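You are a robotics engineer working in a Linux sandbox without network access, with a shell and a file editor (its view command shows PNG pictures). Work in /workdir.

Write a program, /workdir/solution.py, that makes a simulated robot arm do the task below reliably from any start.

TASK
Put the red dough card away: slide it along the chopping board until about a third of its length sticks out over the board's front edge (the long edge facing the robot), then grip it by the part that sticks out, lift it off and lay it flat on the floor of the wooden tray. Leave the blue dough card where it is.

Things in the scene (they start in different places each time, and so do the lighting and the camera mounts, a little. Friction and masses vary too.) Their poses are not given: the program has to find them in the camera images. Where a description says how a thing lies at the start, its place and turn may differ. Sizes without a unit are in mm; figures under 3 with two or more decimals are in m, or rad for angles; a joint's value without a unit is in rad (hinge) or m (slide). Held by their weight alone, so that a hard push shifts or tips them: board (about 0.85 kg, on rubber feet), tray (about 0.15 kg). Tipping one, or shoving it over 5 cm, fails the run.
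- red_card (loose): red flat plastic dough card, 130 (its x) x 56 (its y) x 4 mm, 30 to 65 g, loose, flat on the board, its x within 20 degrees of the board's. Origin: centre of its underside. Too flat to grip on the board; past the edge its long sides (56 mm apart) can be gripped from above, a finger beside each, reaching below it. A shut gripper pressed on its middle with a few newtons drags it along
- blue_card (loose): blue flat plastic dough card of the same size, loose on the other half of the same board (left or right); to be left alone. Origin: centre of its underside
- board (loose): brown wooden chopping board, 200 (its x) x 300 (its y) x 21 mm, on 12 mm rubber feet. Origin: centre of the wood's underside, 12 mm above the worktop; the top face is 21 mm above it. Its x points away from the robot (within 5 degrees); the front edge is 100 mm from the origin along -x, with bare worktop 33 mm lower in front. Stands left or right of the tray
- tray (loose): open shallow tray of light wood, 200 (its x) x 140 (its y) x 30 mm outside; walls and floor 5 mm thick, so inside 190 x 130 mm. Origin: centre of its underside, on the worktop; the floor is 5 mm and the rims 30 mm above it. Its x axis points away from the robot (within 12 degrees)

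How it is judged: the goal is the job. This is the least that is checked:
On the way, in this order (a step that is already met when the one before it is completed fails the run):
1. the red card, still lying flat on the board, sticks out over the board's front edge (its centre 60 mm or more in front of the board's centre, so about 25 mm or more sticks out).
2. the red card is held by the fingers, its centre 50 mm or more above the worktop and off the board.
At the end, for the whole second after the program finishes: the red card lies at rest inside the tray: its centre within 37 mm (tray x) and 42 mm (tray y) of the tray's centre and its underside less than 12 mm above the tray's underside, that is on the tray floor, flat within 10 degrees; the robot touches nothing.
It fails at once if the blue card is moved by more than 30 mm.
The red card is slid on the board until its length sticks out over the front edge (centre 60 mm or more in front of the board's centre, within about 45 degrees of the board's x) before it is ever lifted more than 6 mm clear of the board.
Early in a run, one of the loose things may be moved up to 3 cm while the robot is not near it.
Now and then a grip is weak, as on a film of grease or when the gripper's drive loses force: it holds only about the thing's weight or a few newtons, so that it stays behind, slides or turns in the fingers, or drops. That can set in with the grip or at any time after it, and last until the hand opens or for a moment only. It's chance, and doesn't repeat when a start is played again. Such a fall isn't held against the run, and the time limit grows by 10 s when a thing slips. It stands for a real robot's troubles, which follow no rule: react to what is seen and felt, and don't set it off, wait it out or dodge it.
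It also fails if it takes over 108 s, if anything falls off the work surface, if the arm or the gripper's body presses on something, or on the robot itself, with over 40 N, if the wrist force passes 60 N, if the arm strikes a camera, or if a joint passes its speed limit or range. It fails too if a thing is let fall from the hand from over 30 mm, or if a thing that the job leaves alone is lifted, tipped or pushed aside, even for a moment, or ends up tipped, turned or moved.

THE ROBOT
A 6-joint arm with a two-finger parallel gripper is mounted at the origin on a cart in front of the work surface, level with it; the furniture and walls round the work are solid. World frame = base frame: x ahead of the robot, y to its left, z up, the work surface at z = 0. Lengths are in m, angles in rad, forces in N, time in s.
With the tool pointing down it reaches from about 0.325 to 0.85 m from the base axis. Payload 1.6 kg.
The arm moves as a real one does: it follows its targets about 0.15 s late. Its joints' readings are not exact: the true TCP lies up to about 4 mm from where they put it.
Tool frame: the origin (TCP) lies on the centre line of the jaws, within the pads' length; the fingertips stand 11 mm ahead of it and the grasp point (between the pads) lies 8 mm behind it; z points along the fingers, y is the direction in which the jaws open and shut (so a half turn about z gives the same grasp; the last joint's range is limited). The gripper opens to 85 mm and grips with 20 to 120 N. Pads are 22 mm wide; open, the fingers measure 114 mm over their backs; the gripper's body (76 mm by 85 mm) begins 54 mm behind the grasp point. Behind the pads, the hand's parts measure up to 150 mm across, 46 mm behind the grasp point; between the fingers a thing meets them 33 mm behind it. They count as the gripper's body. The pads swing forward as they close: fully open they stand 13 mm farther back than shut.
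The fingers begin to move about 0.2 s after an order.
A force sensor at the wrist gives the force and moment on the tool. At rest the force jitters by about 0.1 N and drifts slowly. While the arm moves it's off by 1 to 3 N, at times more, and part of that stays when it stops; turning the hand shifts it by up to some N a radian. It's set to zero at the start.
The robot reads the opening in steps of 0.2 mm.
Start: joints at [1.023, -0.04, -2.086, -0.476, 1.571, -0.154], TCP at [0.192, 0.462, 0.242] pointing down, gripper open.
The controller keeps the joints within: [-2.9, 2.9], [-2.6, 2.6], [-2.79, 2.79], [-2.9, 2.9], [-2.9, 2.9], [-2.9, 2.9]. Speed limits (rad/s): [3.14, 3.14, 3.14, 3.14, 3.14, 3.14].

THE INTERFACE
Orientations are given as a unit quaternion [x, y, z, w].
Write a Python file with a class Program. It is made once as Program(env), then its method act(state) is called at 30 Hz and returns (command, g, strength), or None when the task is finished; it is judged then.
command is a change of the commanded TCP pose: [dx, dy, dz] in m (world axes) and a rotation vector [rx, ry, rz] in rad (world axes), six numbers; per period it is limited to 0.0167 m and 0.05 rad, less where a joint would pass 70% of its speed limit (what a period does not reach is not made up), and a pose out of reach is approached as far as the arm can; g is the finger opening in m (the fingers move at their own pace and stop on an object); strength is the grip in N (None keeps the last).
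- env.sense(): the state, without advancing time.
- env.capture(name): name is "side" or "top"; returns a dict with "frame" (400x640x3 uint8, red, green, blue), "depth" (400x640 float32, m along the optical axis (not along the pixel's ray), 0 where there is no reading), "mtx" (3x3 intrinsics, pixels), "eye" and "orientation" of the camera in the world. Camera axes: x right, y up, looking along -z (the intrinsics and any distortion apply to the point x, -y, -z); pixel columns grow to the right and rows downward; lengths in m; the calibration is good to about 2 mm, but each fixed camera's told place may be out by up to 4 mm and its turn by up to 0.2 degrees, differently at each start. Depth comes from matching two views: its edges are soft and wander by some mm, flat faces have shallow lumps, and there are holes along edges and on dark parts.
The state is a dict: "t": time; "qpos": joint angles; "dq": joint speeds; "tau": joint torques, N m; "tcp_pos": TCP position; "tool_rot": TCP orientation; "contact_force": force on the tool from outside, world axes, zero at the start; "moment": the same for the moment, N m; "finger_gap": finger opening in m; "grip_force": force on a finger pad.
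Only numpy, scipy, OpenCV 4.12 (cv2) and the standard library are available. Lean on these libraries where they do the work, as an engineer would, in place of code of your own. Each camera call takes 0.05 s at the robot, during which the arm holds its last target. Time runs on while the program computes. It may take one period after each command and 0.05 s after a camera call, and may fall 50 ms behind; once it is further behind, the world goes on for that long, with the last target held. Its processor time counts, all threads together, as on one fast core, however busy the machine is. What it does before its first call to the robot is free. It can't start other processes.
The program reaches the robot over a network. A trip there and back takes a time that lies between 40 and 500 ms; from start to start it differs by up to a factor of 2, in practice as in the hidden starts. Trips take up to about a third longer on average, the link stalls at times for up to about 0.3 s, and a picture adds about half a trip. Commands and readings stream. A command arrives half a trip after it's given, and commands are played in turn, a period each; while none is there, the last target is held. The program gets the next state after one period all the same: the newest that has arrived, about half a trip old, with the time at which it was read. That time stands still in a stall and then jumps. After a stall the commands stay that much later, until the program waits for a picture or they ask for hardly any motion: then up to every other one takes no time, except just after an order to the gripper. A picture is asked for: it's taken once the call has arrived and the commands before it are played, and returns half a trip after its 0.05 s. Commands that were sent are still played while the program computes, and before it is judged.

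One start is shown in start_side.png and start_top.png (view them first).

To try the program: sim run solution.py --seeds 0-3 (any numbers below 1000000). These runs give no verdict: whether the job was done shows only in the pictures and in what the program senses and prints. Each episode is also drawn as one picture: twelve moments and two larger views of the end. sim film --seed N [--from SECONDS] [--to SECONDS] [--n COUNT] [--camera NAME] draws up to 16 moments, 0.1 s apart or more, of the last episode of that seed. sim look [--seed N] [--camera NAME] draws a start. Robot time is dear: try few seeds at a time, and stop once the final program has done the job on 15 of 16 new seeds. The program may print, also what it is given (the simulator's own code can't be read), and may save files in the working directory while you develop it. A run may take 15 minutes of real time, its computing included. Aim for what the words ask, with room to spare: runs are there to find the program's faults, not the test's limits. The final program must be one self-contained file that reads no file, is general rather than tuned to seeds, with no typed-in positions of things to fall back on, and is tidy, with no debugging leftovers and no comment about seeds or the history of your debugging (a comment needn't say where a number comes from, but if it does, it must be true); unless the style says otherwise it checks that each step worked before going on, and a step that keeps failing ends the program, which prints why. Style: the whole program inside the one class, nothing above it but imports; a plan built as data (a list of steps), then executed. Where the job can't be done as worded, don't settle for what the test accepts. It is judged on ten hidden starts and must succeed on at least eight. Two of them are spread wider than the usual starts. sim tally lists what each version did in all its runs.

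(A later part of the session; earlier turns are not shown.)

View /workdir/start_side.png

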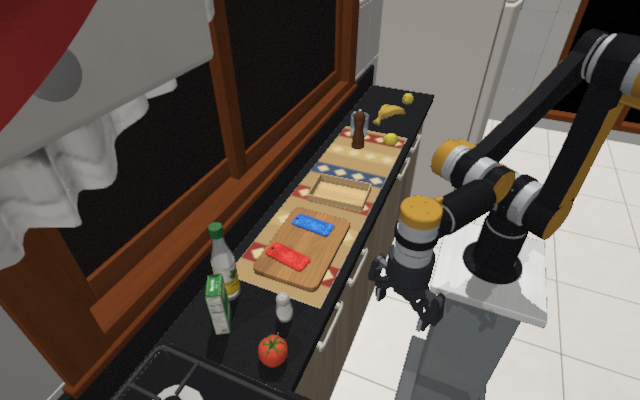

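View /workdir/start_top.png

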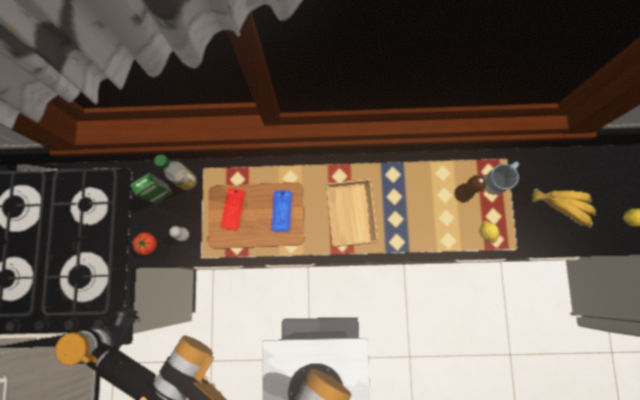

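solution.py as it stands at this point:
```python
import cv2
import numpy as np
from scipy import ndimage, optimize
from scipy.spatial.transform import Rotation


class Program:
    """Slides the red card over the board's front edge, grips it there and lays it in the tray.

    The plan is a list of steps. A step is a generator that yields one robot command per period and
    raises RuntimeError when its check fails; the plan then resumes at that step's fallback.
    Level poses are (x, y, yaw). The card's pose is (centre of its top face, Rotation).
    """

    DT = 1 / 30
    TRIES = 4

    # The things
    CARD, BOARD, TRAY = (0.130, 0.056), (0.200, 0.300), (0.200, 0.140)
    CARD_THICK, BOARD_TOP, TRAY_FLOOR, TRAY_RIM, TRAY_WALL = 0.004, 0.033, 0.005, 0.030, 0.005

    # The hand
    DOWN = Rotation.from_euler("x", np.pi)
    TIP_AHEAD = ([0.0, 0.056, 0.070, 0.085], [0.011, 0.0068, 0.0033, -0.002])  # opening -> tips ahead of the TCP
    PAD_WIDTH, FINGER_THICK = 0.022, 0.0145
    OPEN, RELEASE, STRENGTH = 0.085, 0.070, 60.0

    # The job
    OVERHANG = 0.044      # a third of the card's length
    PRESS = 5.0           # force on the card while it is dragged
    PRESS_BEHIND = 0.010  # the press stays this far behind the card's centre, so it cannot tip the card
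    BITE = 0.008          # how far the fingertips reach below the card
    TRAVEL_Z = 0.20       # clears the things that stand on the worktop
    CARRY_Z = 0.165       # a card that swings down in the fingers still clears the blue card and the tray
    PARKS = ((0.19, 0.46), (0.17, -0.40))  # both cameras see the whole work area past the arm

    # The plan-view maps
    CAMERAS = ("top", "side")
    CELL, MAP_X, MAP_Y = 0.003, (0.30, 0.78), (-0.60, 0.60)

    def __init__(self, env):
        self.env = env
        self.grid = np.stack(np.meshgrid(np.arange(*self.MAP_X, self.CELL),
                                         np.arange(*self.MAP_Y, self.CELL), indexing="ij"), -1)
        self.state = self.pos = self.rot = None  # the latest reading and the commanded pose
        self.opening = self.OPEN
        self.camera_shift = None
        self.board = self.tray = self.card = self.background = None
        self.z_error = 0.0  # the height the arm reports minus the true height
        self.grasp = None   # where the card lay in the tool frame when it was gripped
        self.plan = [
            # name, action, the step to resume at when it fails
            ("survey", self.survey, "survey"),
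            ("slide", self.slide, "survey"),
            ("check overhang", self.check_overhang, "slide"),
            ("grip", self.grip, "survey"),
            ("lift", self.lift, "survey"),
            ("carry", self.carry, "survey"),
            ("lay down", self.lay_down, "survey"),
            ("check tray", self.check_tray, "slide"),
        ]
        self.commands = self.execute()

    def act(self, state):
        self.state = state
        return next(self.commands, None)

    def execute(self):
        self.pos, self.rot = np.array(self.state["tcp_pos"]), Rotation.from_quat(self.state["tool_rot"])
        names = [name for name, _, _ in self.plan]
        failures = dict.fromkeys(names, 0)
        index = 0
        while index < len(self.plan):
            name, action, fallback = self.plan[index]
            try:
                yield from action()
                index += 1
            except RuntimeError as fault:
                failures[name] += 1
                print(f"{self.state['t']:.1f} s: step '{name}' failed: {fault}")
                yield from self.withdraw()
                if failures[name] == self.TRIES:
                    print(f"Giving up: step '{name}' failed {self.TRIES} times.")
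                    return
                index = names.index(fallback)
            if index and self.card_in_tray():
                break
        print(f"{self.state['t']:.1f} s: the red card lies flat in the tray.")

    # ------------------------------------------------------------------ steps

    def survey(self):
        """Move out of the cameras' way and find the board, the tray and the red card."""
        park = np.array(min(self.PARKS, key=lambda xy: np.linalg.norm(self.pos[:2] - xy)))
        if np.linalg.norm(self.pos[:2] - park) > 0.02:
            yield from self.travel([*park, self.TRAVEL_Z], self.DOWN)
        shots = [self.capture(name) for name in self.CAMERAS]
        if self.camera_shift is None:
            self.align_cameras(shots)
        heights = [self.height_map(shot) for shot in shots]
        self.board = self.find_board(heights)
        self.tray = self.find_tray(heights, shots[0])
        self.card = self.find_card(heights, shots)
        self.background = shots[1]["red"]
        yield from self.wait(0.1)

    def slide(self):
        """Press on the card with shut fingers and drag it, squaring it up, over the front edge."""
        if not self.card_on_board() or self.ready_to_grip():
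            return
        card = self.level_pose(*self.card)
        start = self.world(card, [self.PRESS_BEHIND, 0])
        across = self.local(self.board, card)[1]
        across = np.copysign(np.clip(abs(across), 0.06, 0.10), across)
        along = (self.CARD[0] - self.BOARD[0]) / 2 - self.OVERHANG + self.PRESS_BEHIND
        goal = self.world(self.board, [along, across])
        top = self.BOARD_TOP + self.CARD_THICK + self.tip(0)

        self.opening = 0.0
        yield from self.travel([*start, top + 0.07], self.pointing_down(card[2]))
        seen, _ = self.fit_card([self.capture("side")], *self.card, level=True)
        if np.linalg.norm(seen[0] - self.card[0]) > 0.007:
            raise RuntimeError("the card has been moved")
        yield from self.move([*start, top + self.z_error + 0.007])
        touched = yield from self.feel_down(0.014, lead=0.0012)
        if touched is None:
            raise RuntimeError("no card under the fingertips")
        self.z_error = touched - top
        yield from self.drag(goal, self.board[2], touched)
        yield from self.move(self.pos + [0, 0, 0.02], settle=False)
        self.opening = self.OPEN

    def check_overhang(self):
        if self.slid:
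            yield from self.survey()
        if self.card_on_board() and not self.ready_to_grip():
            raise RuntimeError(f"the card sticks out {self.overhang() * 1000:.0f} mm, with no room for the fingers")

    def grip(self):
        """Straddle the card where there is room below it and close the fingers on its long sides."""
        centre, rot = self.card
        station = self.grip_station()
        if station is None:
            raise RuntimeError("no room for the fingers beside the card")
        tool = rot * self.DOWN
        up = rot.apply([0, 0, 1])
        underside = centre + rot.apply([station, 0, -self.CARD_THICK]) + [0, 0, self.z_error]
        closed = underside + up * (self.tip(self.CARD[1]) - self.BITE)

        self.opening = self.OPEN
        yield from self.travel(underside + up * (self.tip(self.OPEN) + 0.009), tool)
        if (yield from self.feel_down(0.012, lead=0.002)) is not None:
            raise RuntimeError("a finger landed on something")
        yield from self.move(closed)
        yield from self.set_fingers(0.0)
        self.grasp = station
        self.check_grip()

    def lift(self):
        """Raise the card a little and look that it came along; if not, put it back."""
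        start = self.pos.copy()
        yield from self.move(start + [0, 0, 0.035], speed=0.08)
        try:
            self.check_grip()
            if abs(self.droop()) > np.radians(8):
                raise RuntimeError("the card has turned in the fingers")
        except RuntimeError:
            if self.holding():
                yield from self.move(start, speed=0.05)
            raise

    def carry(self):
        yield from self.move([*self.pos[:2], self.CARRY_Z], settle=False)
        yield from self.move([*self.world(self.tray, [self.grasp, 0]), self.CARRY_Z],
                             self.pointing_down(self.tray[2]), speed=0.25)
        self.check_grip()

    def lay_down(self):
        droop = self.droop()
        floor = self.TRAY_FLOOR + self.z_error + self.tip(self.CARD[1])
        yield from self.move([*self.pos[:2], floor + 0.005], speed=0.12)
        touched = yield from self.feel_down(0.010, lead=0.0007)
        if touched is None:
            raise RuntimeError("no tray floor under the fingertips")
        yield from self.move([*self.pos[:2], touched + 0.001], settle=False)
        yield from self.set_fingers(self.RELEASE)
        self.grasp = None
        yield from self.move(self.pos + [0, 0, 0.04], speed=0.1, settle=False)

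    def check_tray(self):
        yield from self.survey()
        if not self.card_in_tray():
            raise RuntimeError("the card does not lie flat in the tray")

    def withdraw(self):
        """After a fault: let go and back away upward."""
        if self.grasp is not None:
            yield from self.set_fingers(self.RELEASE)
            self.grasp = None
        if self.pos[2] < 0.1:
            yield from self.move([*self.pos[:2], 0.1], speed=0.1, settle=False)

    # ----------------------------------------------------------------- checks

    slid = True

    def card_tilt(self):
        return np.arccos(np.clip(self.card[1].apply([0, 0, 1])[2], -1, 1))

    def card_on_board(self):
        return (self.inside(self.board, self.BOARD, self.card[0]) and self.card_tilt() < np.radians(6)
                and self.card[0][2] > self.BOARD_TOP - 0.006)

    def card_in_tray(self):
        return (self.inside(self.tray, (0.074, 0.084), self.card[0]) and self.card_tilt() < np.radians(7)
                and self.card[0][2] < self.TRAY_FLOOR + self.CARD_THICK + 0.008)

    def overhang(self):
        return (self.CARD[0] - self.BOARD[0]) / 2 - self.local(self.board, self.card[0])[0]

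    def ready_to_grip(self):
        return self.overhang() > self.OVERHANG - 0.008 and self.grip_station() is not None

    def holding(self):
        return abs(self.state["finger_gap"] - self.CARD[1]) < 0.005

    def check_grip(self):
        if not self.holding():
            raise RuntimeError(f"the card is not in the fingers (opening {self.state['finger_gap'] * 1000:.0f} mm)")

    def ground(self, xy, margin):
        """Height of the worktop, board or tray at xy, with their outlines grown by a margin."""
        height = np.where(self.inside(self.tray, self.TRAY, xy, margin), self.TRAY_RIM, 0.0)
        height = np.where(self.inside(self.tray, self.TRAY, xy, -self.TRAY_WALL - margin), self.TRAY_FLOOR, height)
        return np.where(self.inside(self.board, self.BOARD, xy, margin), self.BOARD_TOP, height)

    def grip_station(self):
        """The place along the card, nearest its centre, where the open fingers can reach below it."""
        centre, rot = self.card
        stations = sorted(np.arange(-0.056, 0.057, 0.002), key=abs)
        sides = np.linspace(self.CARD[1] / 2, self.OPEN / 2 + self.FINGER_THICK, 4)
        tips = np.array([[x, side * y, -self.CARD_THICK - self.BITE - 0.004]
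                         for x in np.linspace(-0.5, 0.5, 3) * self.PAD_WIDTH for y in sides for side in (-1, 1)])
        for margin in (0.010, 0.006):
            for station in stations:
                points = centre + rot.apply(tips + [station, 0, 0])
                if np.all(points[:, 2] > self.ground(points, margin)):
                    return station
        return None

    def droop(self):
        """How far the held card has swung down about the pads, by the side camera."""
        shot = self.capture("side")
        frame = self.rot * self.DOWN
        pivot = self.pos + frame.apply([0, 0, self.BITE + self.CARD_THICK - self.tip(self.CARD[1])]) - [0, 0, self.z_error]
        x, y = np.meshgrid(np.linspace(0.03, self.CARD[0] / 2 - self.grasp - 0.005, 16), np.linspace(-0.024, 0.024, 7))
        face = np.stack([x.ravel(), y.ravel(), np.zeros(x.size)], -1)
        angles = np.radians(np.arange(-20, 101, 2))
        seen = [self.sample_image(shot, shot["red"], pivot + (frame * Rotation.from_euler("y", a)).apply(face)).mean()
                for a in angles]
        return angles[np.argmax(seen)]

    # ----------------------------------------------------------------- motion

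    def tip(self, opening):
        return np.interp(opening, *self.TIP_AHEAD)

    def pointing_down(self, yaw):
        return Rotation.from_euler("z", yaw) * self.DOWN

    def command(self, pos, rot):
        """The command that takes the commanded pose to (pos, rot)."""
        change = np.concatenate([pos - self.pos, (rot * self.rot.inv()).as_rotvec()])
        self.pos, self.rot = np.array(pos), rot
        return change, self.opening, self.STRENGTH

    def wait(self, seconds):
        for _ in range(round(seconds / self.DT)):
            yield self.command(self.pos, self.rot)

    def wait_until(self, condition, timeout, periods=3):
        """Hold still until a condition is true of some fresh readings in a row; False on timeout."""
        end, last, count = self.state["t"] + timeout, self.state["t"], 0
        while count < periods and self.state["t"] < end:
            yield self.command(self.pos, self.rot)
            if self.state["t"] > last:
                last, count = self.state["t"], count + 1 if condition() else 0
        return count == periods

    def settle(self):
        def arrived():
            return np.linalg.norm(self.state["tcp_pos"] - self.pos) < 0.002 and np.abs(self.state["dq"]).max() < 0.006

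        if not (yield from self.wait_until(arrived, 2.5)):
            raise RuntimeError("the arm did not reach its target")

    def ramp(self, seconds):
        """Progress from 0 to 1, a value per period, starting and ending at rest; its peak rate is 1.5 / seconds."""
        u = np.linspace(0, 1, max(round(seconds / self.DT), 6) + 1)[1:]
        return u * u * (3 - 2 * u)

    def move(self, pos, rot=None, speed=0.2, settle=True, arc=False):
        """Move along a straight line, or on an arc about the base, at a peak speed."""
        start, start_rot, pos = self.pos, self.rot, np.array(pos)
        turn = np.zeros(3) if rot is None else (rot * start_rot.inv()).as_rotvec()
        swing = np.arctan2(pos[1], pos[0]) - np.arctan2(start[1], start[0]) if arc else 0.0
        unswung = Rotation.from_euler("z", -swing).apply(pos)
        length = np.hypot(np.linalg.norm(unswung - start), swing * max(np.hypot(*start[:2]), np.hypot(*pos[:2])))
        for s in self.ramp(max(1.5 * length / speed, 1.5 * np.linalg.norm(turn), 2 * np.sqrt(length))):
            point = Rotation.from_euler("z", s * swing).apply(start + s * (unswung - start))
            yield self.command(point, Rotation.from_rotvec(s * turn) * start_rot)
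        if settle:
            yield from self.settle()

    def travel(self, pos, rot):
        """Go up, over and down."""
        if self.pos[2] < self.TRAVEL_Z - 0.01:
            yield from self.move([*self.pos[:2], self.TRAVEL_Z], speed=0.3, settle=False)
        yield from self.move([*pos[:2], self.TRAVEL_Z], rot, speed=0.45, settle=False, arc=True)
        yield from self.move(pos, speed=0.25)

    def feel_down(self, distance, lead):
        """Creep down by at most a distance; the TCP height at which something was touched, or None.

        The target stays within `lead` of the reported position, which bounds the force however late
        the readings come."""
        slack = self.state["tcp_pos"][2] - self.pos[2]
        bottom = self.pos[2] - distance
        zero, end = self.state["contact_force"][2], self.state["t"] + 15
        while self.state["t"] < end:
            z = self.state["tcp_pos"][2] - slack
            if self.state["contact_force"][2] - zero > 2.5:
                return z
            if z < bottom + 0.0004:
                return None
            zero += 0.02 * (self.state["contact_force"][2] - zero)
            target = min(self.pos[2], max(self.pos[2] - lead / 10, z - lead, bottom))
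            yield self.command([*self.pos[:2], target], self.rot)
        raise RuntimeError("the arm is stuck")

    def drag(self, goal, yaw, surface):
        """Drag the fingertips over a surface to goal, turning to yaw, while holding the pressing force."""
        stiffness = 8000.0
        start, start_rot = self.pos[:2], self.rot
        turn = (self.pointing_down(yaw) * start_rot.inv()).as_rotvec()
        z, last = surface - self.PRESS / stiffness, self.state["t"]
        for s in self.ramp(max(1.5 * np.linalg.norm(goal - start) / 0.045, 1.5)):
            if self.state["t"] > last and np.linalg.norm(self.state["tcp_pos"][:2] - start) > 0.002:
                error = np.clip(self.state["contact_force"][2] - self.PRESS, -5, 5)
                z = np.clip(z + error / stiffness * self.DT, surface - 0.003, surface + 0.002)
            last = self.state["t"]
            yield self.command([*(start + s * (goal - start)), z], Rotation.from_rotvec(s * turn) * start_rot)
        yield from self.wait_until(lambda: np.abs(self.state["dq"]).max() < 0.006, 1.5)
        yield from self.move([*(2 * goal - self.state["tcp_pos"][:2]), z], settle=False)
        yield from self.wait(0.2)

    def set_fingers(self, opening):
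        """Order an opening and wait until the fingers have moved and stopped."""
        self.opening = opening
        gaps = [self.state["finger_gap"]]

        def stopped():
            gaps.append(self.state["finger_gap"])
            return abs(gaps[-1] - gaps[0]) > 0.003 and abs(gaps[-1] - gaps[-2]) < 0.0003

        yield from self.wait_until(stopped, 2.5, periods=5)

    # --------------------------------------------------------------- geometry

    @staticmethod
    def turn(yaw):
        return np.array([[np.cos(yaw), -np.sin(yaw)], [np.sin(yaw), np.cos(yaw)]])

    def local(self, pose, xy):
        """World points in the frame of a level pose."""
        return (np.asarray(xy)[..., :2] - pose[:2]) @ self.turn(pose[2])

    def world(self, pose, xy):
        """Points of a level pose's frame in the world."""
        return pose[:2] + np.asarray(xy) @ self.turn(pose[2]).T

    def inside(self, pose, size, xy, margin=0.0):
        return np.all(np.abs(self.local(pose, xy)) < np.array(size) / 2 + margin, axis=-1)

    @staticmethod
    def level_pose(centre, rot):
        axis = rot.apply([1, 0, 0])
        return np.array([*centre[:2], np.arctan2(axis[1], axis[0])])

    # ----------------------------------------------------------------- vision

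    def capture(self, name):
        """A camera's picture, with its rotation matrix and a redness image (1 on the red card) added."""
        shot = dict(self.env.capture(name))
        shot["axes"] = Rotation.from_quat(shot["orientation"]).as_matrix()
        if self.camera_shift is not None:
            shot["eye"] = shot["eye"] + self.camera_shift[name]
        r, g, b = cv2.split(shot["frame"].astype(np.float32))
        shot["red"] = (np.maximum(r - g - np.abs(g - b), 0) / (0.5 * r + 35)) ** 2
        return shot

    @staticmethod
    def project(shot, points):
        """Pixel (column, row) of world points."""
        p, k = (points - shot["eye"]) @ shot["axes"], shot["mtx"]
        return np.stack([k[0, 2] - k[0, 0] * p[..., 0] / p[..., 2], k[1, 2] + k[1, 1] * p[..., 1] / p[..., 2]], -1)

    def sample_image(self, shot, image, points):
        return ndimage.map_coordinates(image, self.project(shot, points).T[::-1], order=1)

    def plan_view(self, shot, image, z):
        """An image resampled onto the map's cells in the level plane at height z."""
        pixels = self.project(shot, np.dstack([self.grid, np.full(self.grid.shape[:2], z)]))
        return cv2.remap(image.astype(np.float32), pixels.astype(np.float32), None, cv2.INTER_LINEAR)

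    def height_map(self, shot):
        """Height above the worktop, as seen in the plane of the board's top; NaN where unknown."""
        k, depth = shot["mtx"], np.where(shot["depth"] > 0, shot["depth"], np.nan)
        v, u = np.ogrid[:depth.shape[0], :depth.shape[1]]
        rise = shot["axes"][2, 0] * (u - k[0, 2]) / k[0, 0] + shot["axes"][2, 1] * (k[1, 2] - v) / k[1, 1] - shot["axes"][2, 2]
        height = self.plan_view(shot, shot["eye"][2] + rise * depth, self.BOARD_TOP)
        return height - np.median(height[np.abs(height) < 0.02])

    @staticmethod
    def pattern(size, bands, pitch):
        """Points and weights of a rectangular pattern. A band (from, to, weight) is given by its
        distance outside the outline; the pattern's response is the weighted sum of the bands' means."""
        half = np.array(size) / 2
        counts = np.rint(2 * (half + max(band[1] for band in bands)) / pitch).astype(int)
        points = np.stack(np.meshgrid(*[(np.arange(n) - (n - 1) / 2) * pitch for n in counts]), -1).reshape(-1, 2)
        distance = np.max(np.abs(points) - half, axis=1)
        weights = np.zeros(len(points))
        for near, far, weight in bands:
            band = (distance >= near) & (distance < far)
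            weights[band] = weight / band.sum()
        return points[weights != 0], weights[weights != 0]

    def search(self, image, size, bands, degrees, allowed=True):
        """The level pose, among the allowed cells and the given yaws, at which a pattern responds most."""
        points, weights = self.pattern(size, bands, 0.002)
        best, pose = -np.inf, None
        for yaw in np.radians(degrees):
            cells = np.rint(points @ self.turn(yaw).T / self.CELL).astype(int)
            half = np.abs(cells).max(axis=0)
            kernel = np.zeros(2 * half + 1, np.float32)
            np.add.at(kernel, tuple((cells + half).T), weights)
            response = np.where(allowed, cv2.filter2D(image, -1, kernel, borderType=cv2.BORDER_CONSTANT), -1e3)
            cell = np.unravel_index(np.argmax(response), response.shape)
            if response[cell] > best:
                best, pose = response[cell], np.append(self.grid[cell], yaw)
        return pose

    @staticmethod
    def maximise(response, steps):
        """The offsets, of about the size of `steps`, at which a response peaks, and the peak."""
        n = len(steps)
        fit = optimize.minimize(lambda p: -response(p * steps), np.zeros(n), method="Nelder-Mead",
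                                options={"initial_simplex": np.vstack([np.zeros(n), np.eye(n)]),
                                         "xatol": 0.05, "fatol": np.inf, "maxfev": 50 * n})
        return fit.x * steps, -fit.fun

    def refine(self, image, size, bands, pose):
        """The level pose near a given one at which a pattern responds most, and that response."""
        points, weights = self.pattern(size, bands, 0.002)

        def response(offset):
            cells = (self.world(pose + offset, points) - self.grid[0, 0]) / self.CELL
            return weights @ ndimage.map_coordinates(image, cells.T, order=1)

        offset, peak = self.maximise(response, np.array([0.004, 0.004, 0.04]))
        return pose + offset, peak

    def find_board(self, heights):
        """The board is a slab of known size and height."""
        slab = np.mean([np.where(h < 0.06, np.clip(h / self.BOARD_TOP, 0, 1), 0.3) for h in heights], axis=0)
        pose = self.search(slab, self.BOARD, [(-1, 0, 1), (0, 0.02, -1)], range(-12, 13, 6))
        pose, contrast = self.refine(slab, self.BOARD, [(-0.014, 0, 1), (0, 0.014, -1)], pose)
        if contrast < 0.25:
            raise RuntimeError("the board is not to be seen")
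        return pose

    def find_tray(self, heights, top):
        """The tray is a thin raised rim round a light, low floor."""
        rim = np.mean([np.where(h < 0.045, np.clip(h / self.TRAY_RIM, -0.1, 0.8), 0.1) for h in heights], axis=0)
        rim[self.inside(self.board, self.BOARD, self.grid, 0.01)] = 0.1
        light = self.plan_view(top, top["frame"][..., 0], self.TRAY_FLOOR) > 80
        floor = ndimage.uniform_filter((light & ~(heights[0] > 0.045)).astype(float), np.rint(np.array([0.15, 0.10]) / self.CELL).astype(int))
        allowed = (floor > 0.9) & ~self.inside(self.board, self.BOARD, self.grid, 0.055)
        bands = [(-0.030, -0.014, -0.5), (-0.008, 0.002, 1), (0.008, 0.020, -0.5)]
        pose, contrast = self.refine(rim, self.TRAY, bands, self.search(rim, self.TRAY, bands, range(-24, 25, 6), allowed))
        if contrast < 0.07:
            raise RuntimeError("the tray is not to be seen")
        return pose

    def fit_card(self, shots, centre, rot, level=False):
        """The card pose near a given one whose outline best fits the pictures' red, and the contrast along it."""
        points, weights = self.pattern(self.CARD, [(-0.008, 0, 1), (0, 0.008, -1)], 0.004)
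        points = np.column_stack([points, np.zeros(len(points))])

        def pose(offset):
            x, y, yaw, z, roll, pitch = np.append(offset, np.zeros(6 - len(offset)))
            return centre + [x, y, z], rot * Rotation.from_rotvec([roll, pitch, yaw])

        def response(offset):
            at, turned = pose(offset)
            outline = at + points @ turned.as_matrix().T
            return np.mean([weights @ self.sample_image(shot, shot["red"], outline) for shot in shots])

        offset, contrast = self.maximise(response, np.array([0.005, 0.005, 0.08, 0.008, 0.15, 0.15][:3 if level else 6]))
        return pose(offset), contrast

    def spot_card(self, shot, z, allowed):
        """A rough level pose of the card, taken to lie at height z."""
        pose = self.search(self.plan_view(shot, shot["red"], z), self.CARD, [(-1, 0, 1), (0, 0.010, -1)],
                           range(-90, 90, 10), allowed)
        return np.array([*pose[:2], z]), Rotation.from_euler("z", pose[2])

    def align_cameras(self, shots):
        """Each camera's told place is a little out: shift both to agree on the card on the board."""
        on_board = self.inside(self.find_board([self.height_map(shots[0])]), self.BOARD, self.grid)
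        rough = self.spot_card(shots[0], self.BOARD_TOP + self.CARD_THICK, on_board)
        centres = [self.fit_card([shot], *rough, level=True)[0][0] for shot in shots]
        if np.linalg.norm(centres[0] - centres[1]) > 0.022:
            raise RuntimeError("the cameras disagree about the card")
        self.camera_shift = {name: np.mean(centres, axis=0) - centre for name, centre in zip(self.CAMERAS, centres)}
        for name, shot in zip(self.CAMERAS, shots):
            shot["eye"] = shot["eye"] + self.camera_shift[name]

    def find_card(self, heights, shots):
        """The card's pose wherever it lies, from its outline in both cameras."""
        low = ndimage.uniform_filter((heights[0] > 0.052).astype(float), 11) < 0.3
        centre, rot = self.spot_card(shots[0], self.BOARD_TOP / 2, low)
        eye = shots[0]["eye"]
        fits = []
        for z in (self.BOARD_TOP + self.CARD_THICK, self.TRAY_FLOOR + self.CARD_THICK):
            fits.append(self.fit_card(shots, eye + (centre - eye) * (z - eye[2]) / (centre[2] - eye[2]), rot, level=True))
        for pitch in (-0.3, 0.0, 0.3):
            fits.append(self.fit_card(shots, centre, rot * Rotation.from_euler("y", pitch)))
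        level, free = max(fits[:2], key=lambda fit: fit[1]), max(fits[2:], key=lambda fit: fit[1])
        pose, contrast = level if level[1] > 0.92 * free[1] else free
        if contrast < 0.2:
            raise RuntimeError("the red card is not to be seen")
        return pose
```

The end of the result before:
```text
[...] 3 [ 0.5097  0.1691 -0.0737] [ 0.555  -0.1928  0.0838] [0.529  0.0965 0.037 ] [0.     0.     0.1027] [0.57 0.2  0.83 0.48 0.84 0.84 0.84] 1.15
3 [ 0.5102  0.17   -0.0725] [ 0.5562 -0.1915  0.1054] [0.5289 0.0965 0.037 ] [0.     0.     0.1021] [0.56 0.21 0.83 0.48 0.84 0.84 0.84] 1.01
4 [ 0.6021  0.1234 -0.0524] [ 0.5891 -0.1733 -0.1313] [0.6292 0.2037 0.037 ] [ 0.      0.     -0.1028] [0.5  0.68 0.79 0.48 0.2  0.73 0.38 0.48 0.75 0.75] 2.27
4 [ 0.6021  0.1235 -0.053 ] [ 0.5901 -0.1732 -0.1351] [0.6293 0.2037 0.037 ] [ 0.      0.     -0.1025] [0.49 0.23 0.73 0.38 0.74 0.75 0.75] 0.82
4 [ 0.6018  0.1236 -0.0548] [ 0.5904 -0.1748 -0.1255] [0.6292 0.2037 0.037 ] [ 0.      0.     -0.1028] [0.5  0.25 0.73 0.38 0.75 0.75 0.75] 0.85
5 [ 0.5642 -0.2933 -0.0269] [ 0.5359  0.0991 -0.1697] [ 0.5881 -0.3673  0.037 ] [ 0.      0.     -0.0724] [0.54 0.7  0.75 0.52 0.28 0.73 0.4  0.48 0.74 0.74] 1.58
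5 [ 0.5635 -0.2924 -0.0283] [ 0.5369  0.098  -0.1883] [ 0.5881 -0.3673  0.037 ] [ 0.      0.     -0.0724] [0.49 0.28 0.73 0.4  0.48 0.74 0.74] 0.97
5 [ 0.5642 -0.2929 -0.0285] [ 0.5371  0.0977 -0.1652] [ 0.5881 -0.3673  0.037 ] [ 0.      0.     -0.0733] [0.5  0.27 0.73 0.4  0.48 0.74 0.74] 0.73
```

```bash
cd /workdir; sed -i 's/^        self.env = env$/        cv2.setNumThreads(1)\n        self.env = env/' solution.py
cat > devtail.py <<'E'


import pickle, os, time
np.set_printoptions(precision=4, suppress=True, linewidth=200)
Base = Program
class Program(Base):
    def __init__(s, env):
        super().__init__(env)
        s.log=[]; s.shots=[]; s.tag=str(int(time.time()*1000)%10**8); s.cur=''
        s.plan=[(n,s.wrap(n,a),f) for n,a,f in s.plan]
        print('tag',s.tag)
    def wrap(s,n,a):
        def g():
            s.cur=n; k=len(s.log)
            try: yield from a()
            finally:
                L=np.array(s.log[k:] or s.log[-1:])
                print(f"  {s.state['t']:.1f} {n}: Fmax {np.linalg.norm(L[:,4:7],axis=1).max():.1f} gap {s.state['finger_gap']*1e3:.1f} gf {s.state['grip_force']:.1f} zerr {s.z_error*1e3:.1f} grasp {s.grasp}")
        return g
    def find_card(s,h,sh):
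        c=super().find_card(h,sh)
        print('     board',s.board,'tray',s.tray,'card',c[0],np.degrees(c[1].as_euler('xyz')).round(1),'inB',s.local(s.board,c[0]),'inT',s.local(s.tray,c[0]))
        return c
    def droop(s,*a,**k):
        d=super().droop(*a,**k); print('     droop',None if d is None else np.degrees(d).round(1)); return d
    def capture(s,n):
        sh=super().capture(n)
        s.shots.append(dict(sh,name=n,t=s.state['t'],step=s.cur,pos=s.pos.copy(),rot=s.rot.as_quat(),grasp=s.grasp,zerr=s.z_error,red=None,depth=sh['depth'].astype('f2')))
        return sh
    def act(s,st):
        if s.pos is not None: s.log.append((st['t'],*st['tcp_pos'],*st['contact_force'],st['finger_gap'],st['grip_force'],*s.pos,*st['moment']))
        else: s.log.append((0,)*15)
        r=super().act(st)
        if r is None: pickle.dump((np.array(s.log),s.shots),open(f'/workdir/data/r{s.tag}.pkl','wb'))
        return r
E
cat solution.py devtail.py > dev.py; time sim run dev.py --seeds 0-3
```

```text
seed 0: ran (43.6 s, 1.7 s of it while the program computed)
  peaks (forces smoothed over 0.04 s; joint_speed as a share of its limit): {'wrist_N': 13.23, 'joint_speed': 0.43}
  printed:
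    tag 15866486
         board [ 0.5099  0.169  -0.0773] tray [ 0.5554 -0.192   0.0738] card [0.5289 0.0966 0.037 ] [0. 0. 6.] inB [ 0.0245 -0.0707] inT [-0.0052  0.2897]
      1.5 survey: Fmax 0.2 gap 85.4 gf 0.0 zerr 0.0 grasp None
      12.6 slide: Fmax 13.3 gap -0.0 gf 2.7 zerr 2.1 grasp None
         board [ 0.5103  0.1686 -0.0752] tray [ 0.5591 -0.2077  0.1291] card [0.426  0.1027 0.037 ] [0.  0.  4.7] inB [-0.0791 -0.0721] inT [-0.0921  0.325 ]
      16.9 check overhang: Fmax 5.8 gap 85.0 gf 0.0 zerr 2.1 grasp None
      24.5 grip: Fmax 4.4 gap 53.9 gf 61.9 zerr 2.1 grasp -0.052
         droop 2.0
      25.9 lift: Fmax 4.4 gap 53.9 gf 62.7 zerr 2.1 grasp -0.052
      29.9 carry: Fmax 4.4 gap 53.9 gf 62.8 zerr 2.1 grasp -0.052
         droop 4.0
      38.0 lay down: Fmax 5.7 gap 69.9 gf 0.0 zerr 2.1 grasp None
         board [ 0.5102  0.1691 -0.0758] tray [ 0.5579 -0.2093  0.1176] card [ 0.5584 -0.2068  0.0067] [4.7 2.7 2.2] inB [ 0.0765 -0.3712] inT [0.0007 0.0025]
      42.1 check tray: Fmax 3.0 gap 69.9 gf 0.0 zerr 2.1 grasp None
    42.1 s: the red card lies flat in the tray.
seed 1: ran (44.01 s, 1.48 s of it while the program computed)
  peaks (forces smoothed over 0.04 s; joint_speed as a share of its limit): {'wrist_N': 10.85, 'joint_speed': 0.27}
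  printed:
    tag 15866777
         board [ 0.5764 -0.321   0.0557] tray [ 0.5847  0.0964 -0.0498] card [ 0.5914 -0.254   0.037 ] [ 0.   0.  -1.1] inB [0.0187 0.0661] inT [ 0.0241 -0.3496]
      1.2 survey: Fmax 0.2 gap 85.4 gf 0.0 zerr 0.0 grasp None
      13.6 slide: Fmax 11.7 gap -0.0 gf 3.4 zerr 2.4 grasp None
         board [ 0.5761 -0.3208  0.0599] tray [ 0.6076  0.0856 -0.0286] card [ 0.4938 -0.2584  0.037 ] [0.  0.  3.3] inB [-0.0784  0.0672] inT [-0.1039 -0.3471]
      17.9 check overhang: Fmax 7.1 gap 85.0 gf 0.0 zerr 2.4 grasp None
      24.8 grip: Fmax 5.1 gap 53.9 gf 62.0 zerr 2.4 grasp -0.04399999999999999
         droop 2.0
      26.0 lift: Fmax 4.5 gap 53.9 gf 62.8 zerr 2.4 grasp -0.04399999999999999
      30.0 carry: Fmax 3.1 gap 53.9 gf 62.8 zerr 2.4 grasp -0.04399999999999999
         droop 0.0
      37.8 lay down: Fmax 6.6 gap 69.9 gf 0.0 zerr 2.4 grasp None
         board [ 0.5763 -0.3218  0.0538] tray [ 0.6061  0.0855 -0.006 ] card [0.6084 0.0846 0.009 ] [ 0.  0. -4.] inB [0.0539 0.4041] inT [ 0.0023 -0.0009]
      42.5 check tray: Fmax 4.4 gap 69.9 gf 0.0 zerr 2.4 grasp None
    42.5 s: the red card lies flat in the tray.
seed 2: ran (45.46 s, 1.51 s of it while the program computed)
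  peaks (forces smoothed over 0.04 s; joint_speed as a share of its limit): {'wrist_N': 11.84, 'joint_speed': 0.34}
  printed:
    tag 15866524
         board [ 0.583   0.1636 -0.0659] tray [ 0.5036 -0.2687 -0.1523] card [0.6044 0.2337 0.037 ] [ 0.   0.  -5.5] inB [0.0167 0.0714] inT [0.0234 0.5119]
      1.5 survey: Fmax 0.2 gap 85.4 gf 0.0 zerr 0.0 grasp None
      12.7 slide: Fmax 12.3 gap -0.0 gf 2.8 zerr 2.4 grasp None
         board [ 0.5831  0.1632 -0.0782] tray [ 0.5183 -0.2573 -0.1967] card [0.508  0.2398 0.037 ] [ 0.   0.  -3.9] inB [-0.0809  0.0705] inT [-0.1073  0.4855]
      17.1 check overhang: Fmax 6.6 gap 85.0 gf 0.0 zerr 2.4 grasp None
      24.7 grip: Fmax 7.5 gap 53.9 gf 61.4 zerr 2.4 grasp -0.04199999999999999
         droop 2.0
      26.2 lift: Fmax 6.7 gap 53.9 gf 62.5 zerr 2.4 grasp -0.04199999999999999
      31.0 carry: Fmax 2.5 gap 53.9 gf 62.5 zerr 2.4 grasp -0.04199999999999999
         droop 6.0
      39.5 lay down: Fmax 6.2 gap 69.9 gf 0.0 zerr 2.4 grasp None
         board [ 0.5835  0.1628 -0.0625] tray [ 0.5171 -0.2563 -0.2026] card [ 0.5194 -0.2558  0.004 ] [  5.    3.2 -16.2] inB [-0.0378 -0.4219] inT [0.0021 0.0009]
      43.7 check tray: Fmax 3.1 gap 69.9 gf 0.0 zerr 2.4 grasp None
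    43.7 s: the red card lies flat in the tray.
seed 3: ran (41.28 s, 1.39 s of it while the program computed)
  peaks (forces smoothed over 0.04 s; joint_speed as a share of its limit): {'wrist_N': 12.84, 'joint_speed': 0.28}
  printed:
    tag 15866493
         board [ 0.5763 -0.1581  0.0172] tray [ 0.5634  0.1707 -0.1456] card [ 0.5764 -0.2387  0.037 ] [ 0.   0.  -1.3] inB [-0.0013 -0.0806] inT [ 0.0722 -0.4032]
      1.2 survey: Fmax 0.2 gap 85.4 gf 0.0 zerr 0.0 grasp None
      12.6 slide: Fmax 14.2 gap -0.0 gf 2.9 zerr 2.4 grasp None
         board [ 0.575  -0.1583  0.0168] tray [ 0.5824  0.1621 -0.1139] card [ 0.4989 -0.239   0.037 ] [ 0.   0.  -1.8] inB [-0.0775 -0.0793] inT [-0.0374 -0.4079]
      16.6 check overhang: Fmax 3.1 gap 85.0 gf 0.0 zerr 2.4 grasp None
      23.3 grip: Fmax 4.8 gap 54.1 gf 61.5 zerr 2.4 grasp -0.047999999999999994
         droop 2.0
      24.5 lift: Fmax 4.4 gap 53.9 gf 62.3 zerr 2.4 grasp -0.047999999999999994
      28.6 carry: Fmax 2.1 gap 53.9 gf 62.4 zerr 2.4 grasp -0.047999999999999994
         droop 2.0
      35.8 lay down: Fmax 5.8 gap 69.9 gf 0.0 zerr 2.4 grasp None
         board [ 0.5762 -0.1582  0.0137] tray [ 0.5825  0.1624 -0.1283] card [0.5841 0.1617 0.009 ] [ 0.  0. -3.] inB [0.0123 0.3197] inT [ 0.0018 -0.0005]
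      39.8 check tray: Fmax 2.3 gap 69.9 gf 0.0 zerr 2.4 grasp None
    39.8 s: the red card lies flat in the tray.
seed 0 drawn, picture: /workdir/pics/film_11_0.png
seed 1 drawn, picture: /workdir/pics/film_11_1.png
seed 2 drawn, picture: /workdir/pics/film_11_2.png
seed 3 drawn, picture: /workdir/pics/film_11_3.png
4 run

real	1m46.316s
user	0m0.058s
sys	0m0.009s
```

View /workdir/pics/film_11_0.png

```bash
cd /workdir; cat > shots.py <<'E'
import sys,pickle,cv2,numpy as np
from solution import Program
rows=[]
for tag in sys.argv[1:]:
    L,S=pickle.load(open(f'data/r{tag}.pkl','rb'));row=[]
    for s in S:
        if s['step']=='survey' and s['t']<2: continue
        c=s['pos']+[.04,0,-.02] if s['step'] in('slide','lift','lay down','carry','grip') else np.array([.5,0,0.])
        u,v=Program.project(s,c);r=55 if c[1]!=0 else 150
        im=cv2.resize(cv2.getRectSubPix(s['frame'][...,::-1].copy(),(2*r,2*r),(float(u),float(v))),(280,280),interpolation=cv2.INTER_CUBIC)
        cv2.putText(im,f"{s['step']} {s['t']:.1f}",(3,14),0,.5,(0,255,255));row.append(im)
    while len(row)%7: row.append(np.zeros((280,280,3),'u1'))
    rows+=[np.hstack(row[i:i+7]) for i in range(0,len(row),7)]
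cv2.imwrite('o.png',np.vstack(rows))
E
python3 shots.py 15866486 15866777 15866524 15866493
```

View /workdir/o.png

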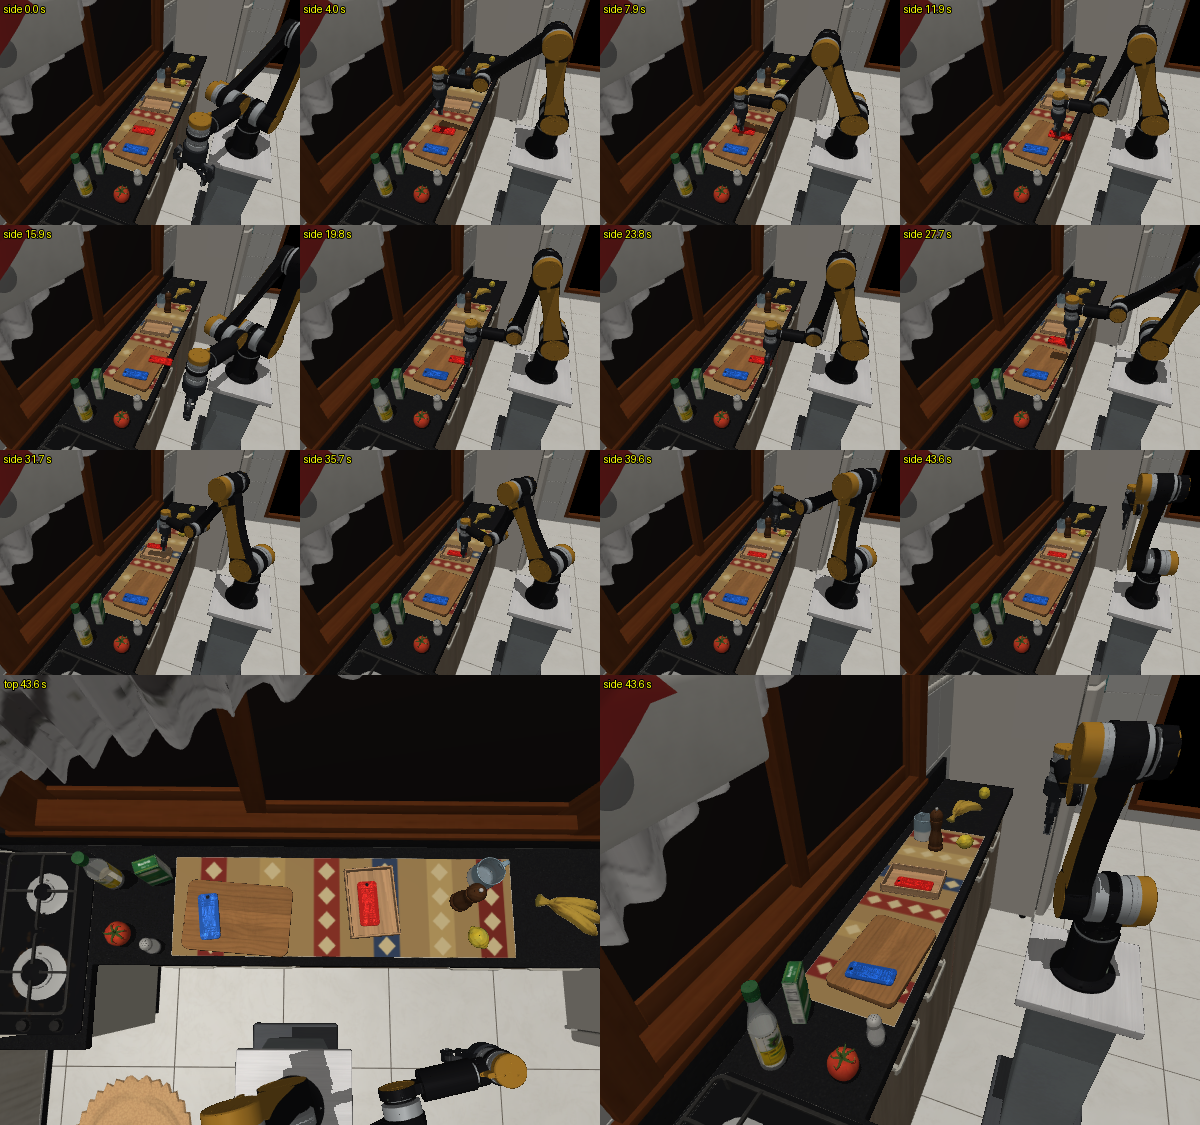

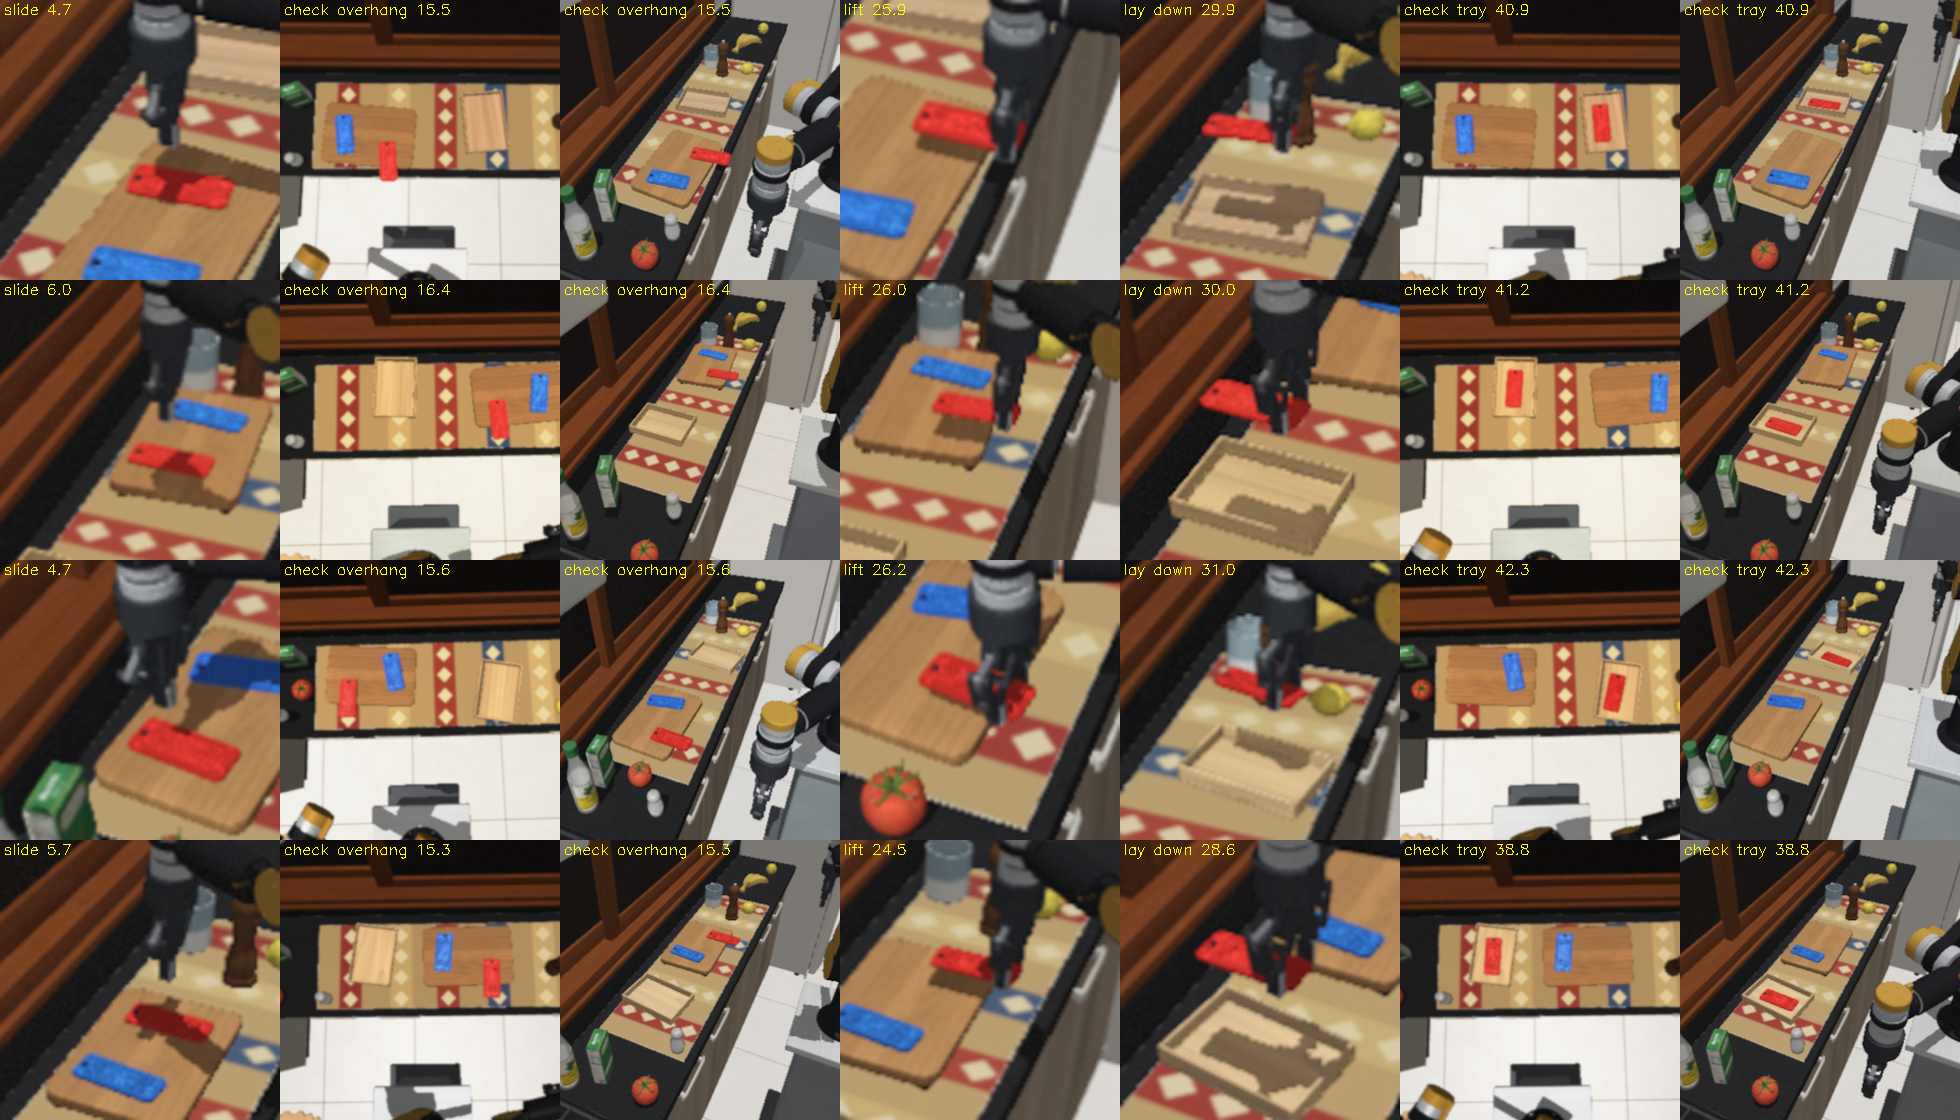

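```bash
cd /workdir; cat > exp1.py <<'E'

Dev=Program
class Program(Dev):
    def execute(s):
        s.pos, s.rot = np.array(s.state["tcp_pos"]), Rotation.from_quat(s.state["tool_rot"])
        yield from s.wait(3)
        yield from s.survey()
        sign=1;first=True
        for op,F,deg in [(0,5,15),(0,5,-15),(.024,5,15),(.024,5,-15),(.024,9,15),(0,9,-15),(.032,5,15),(.032,5,-15)]:
            s.PRESS=F; s.opening=op
            card=s.level_pose(*s.card); top=.037+s.tip(op)
            if first: yield from s.travel([*card[:2],top+.01],s.pointing_down(card[2]))
            else: yield from s.move([*card[:2],top+s.z_error+.003],s.pointing_down(card[2]))
            first=False
            t=yield from s.feel_down(.014,.0012); s.z_error=t-top
            goal=s.world(s.board,[-.05 if sign>0 else .025,s.local(s.board,card)[1]]);sign=-sign
            k=len(s.log)
            yield from s.drag(goal,card[2]+np.radians(deg),t)
            L=np.array(s.log[k+30:-25])
            yield from s.move(s.pos+[0,0,.07],settle=False)
            sh=s.capture('side')
            s.card,c=s.fit_card([sh],np.array([*goal,.037]),Rotation.from_euler('z',card[2]+np.radians(deg)/2),level=True)
            new=s.level_pose(*s.card)
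            print(op,F,deg,'->',np.degrees(new[2]-card[2]).round(1),'err',(new[:2]-goal)*1e3,'F',L[:,4:7].mean(0),L[:,6].std().round(1),'M',L[:,12:].mean(0),'zerr',round(s.z_error*1e3,1),round(c,2))
E
cat solution.py devtail.py exp1.py > dev.py; time sim run dev.py --seeds 0-1
```

```text
seed 0: ran (63.98 s, 0.38 s of it while the program computed)
  peaks (forces smoothed over 0.04 s; joint_speed as a share of its limit): {'wrist_N': 32.92, 'joint_speed': 0.26}
  printed:
    tag 16040539
         board [ 0.5093  0.1687 -0.0703] tray [ 0.5553 -0.1909  0.0732] card [0.529  0.0965 0.037 ] [0.  0.  5.9] inB [ 0.0247 -0.0706] inT [-0.0052  0.2886]
    0 5 15 -> 14.7 err [-1.268  -1.5548] F [ 4.8362 -0.9993  6.5386] 0.5 M [-0.0786 -0.8084 -0.0191] zerr 1.9 0.82
    0 5 -15 -> -14.4 err [ 0.4858 -2.2024] F [-6.1516 -0.3261 11.7438] 2.7 M [0.0375 1.3028 0.0187] zerr 1.7 0.81
    0.024 5 15 -> 16.3 err [-0.7477 -0.2493] F [ 4.8407 -0.9446  6.7331] 0.5 M [ 0.0052 -0.7959 -0.0366] zerr 3.6 0.78
    0.024 5 -15 -> -15.8 err [ 0.4681 -2.5868] F [-5.5365 -0.2467 11.3089] 2.5 M [-0.0062  1.2156  0.0131] zerr 3.6 0.81
    0.024 9 15 -> 14.4 err [-0.9591  0.0053] F [ 5.8734 -0.8329  8.5495] 0.2 M [ 0.01   -0.9736 -0.0426] zerr 3.6 0.83
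    0 9 -15 -> -12.9 err [-1.1156 -0.1459] F [-8.7774 -0.1499 16.685 ] 3.1 M [0.0535 1.8545 0.0188] zerr 1.6 0.81
    0.032 5 15 -> 14.6 err [-0.617  -0.2172] F [ 4.6748 -0.8778  6.411 ] 0.6 M [ 0.0041 -0.7515 -0.0363] zerr 3.7 0.81
    0.032 5 -15 -> -14.6 err [-0.6674 -2.55  ] F [-5.0854 -0.2357 10.4778] 2.5 M [-0.0156  1.1225  0.0086] zerr 3.6 0.8
seed 1: ran (64.38 s, 0.54 s of it while the program computed)
  peaks (forces smoothed over 0.04 s; joint_speed as a share of its limit): {'wrist_N': 20.69, 'joint_speed': 0.22}
  printed:
    tag 16040357
         board [ 0.5764 -0.3227  0.0576] tray [ 0.5847  0.096  -0.0368] card [ 0.5915 -0.254   0.037 ] [ 0.   0.  -1.2] inB [0.019  0.0678] inT [ 0.0196 -0.3495]
    0 5 15 -> 15.3 err [1.0354 2.0294] F [3.5457 0.1507 7.4671] 0.6 M [ 0.0168 -0.7992 -0.0228] zerr 2.3 0.68
    0 5 -15 -> -15.2 err [-2.77   -1.6386] F [-5.6326 -0.3201  8.3638] 1.1 M [-0.0512  0.9126  0.0066] zerr 2.2 0.7
    0.024 5 15 -> -0.7 err [7.0413 0.8303] F [3.4869 0.2355 7.6381] 0.5 M [-0.0574 -0.8207  0.0166] zerr 3.9 0.69
    0.024 5 -15 -> -15.3 err [-2.0304 -1.3364] F [-5.9792 -0.0898  8.7864] 1.2 M [0.0325 0.9278 0.0206] zerr 3.9 0.71
    0.024 9 15 -> 14.2 err [-0.4451  1.6626] F [3.9206 0.3866 9.2608] 0.2 M [-0.0282 -0.9446 -0.0291] zerr 4.0 0.69
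    0 9 -15 -> -14.8 err [-1.7218 -1.4898] F [-7.2992 -0.1983 11.4802] 0.9 M [-0.0649  1.2247  0.0115] zerr 2.1 0.7
    0.032 5 15 -> 0.6 err [ 6.6065 -0.0225] F [2.9382 0.3709 7.2439] 0.6 M [-0.0622 -0.7375  0.0214] zerr 4.2 0.7
    0.032 5 -15 -> -16.1 err [-1.6941 -1.2577] F [-6.267  -0.0421  8.8739] 1.0 M [0.0915 0.8858 0.0344] zerr 3.8 0.71
seed 0 drawn, picture: /workdir/pics/film_13_0.png
seed 1 drawn, picture: /workdir/pics/film_13_1.png
2 run

real	2m38.987s
user	0m0.036s
sys	0m0.019s
```

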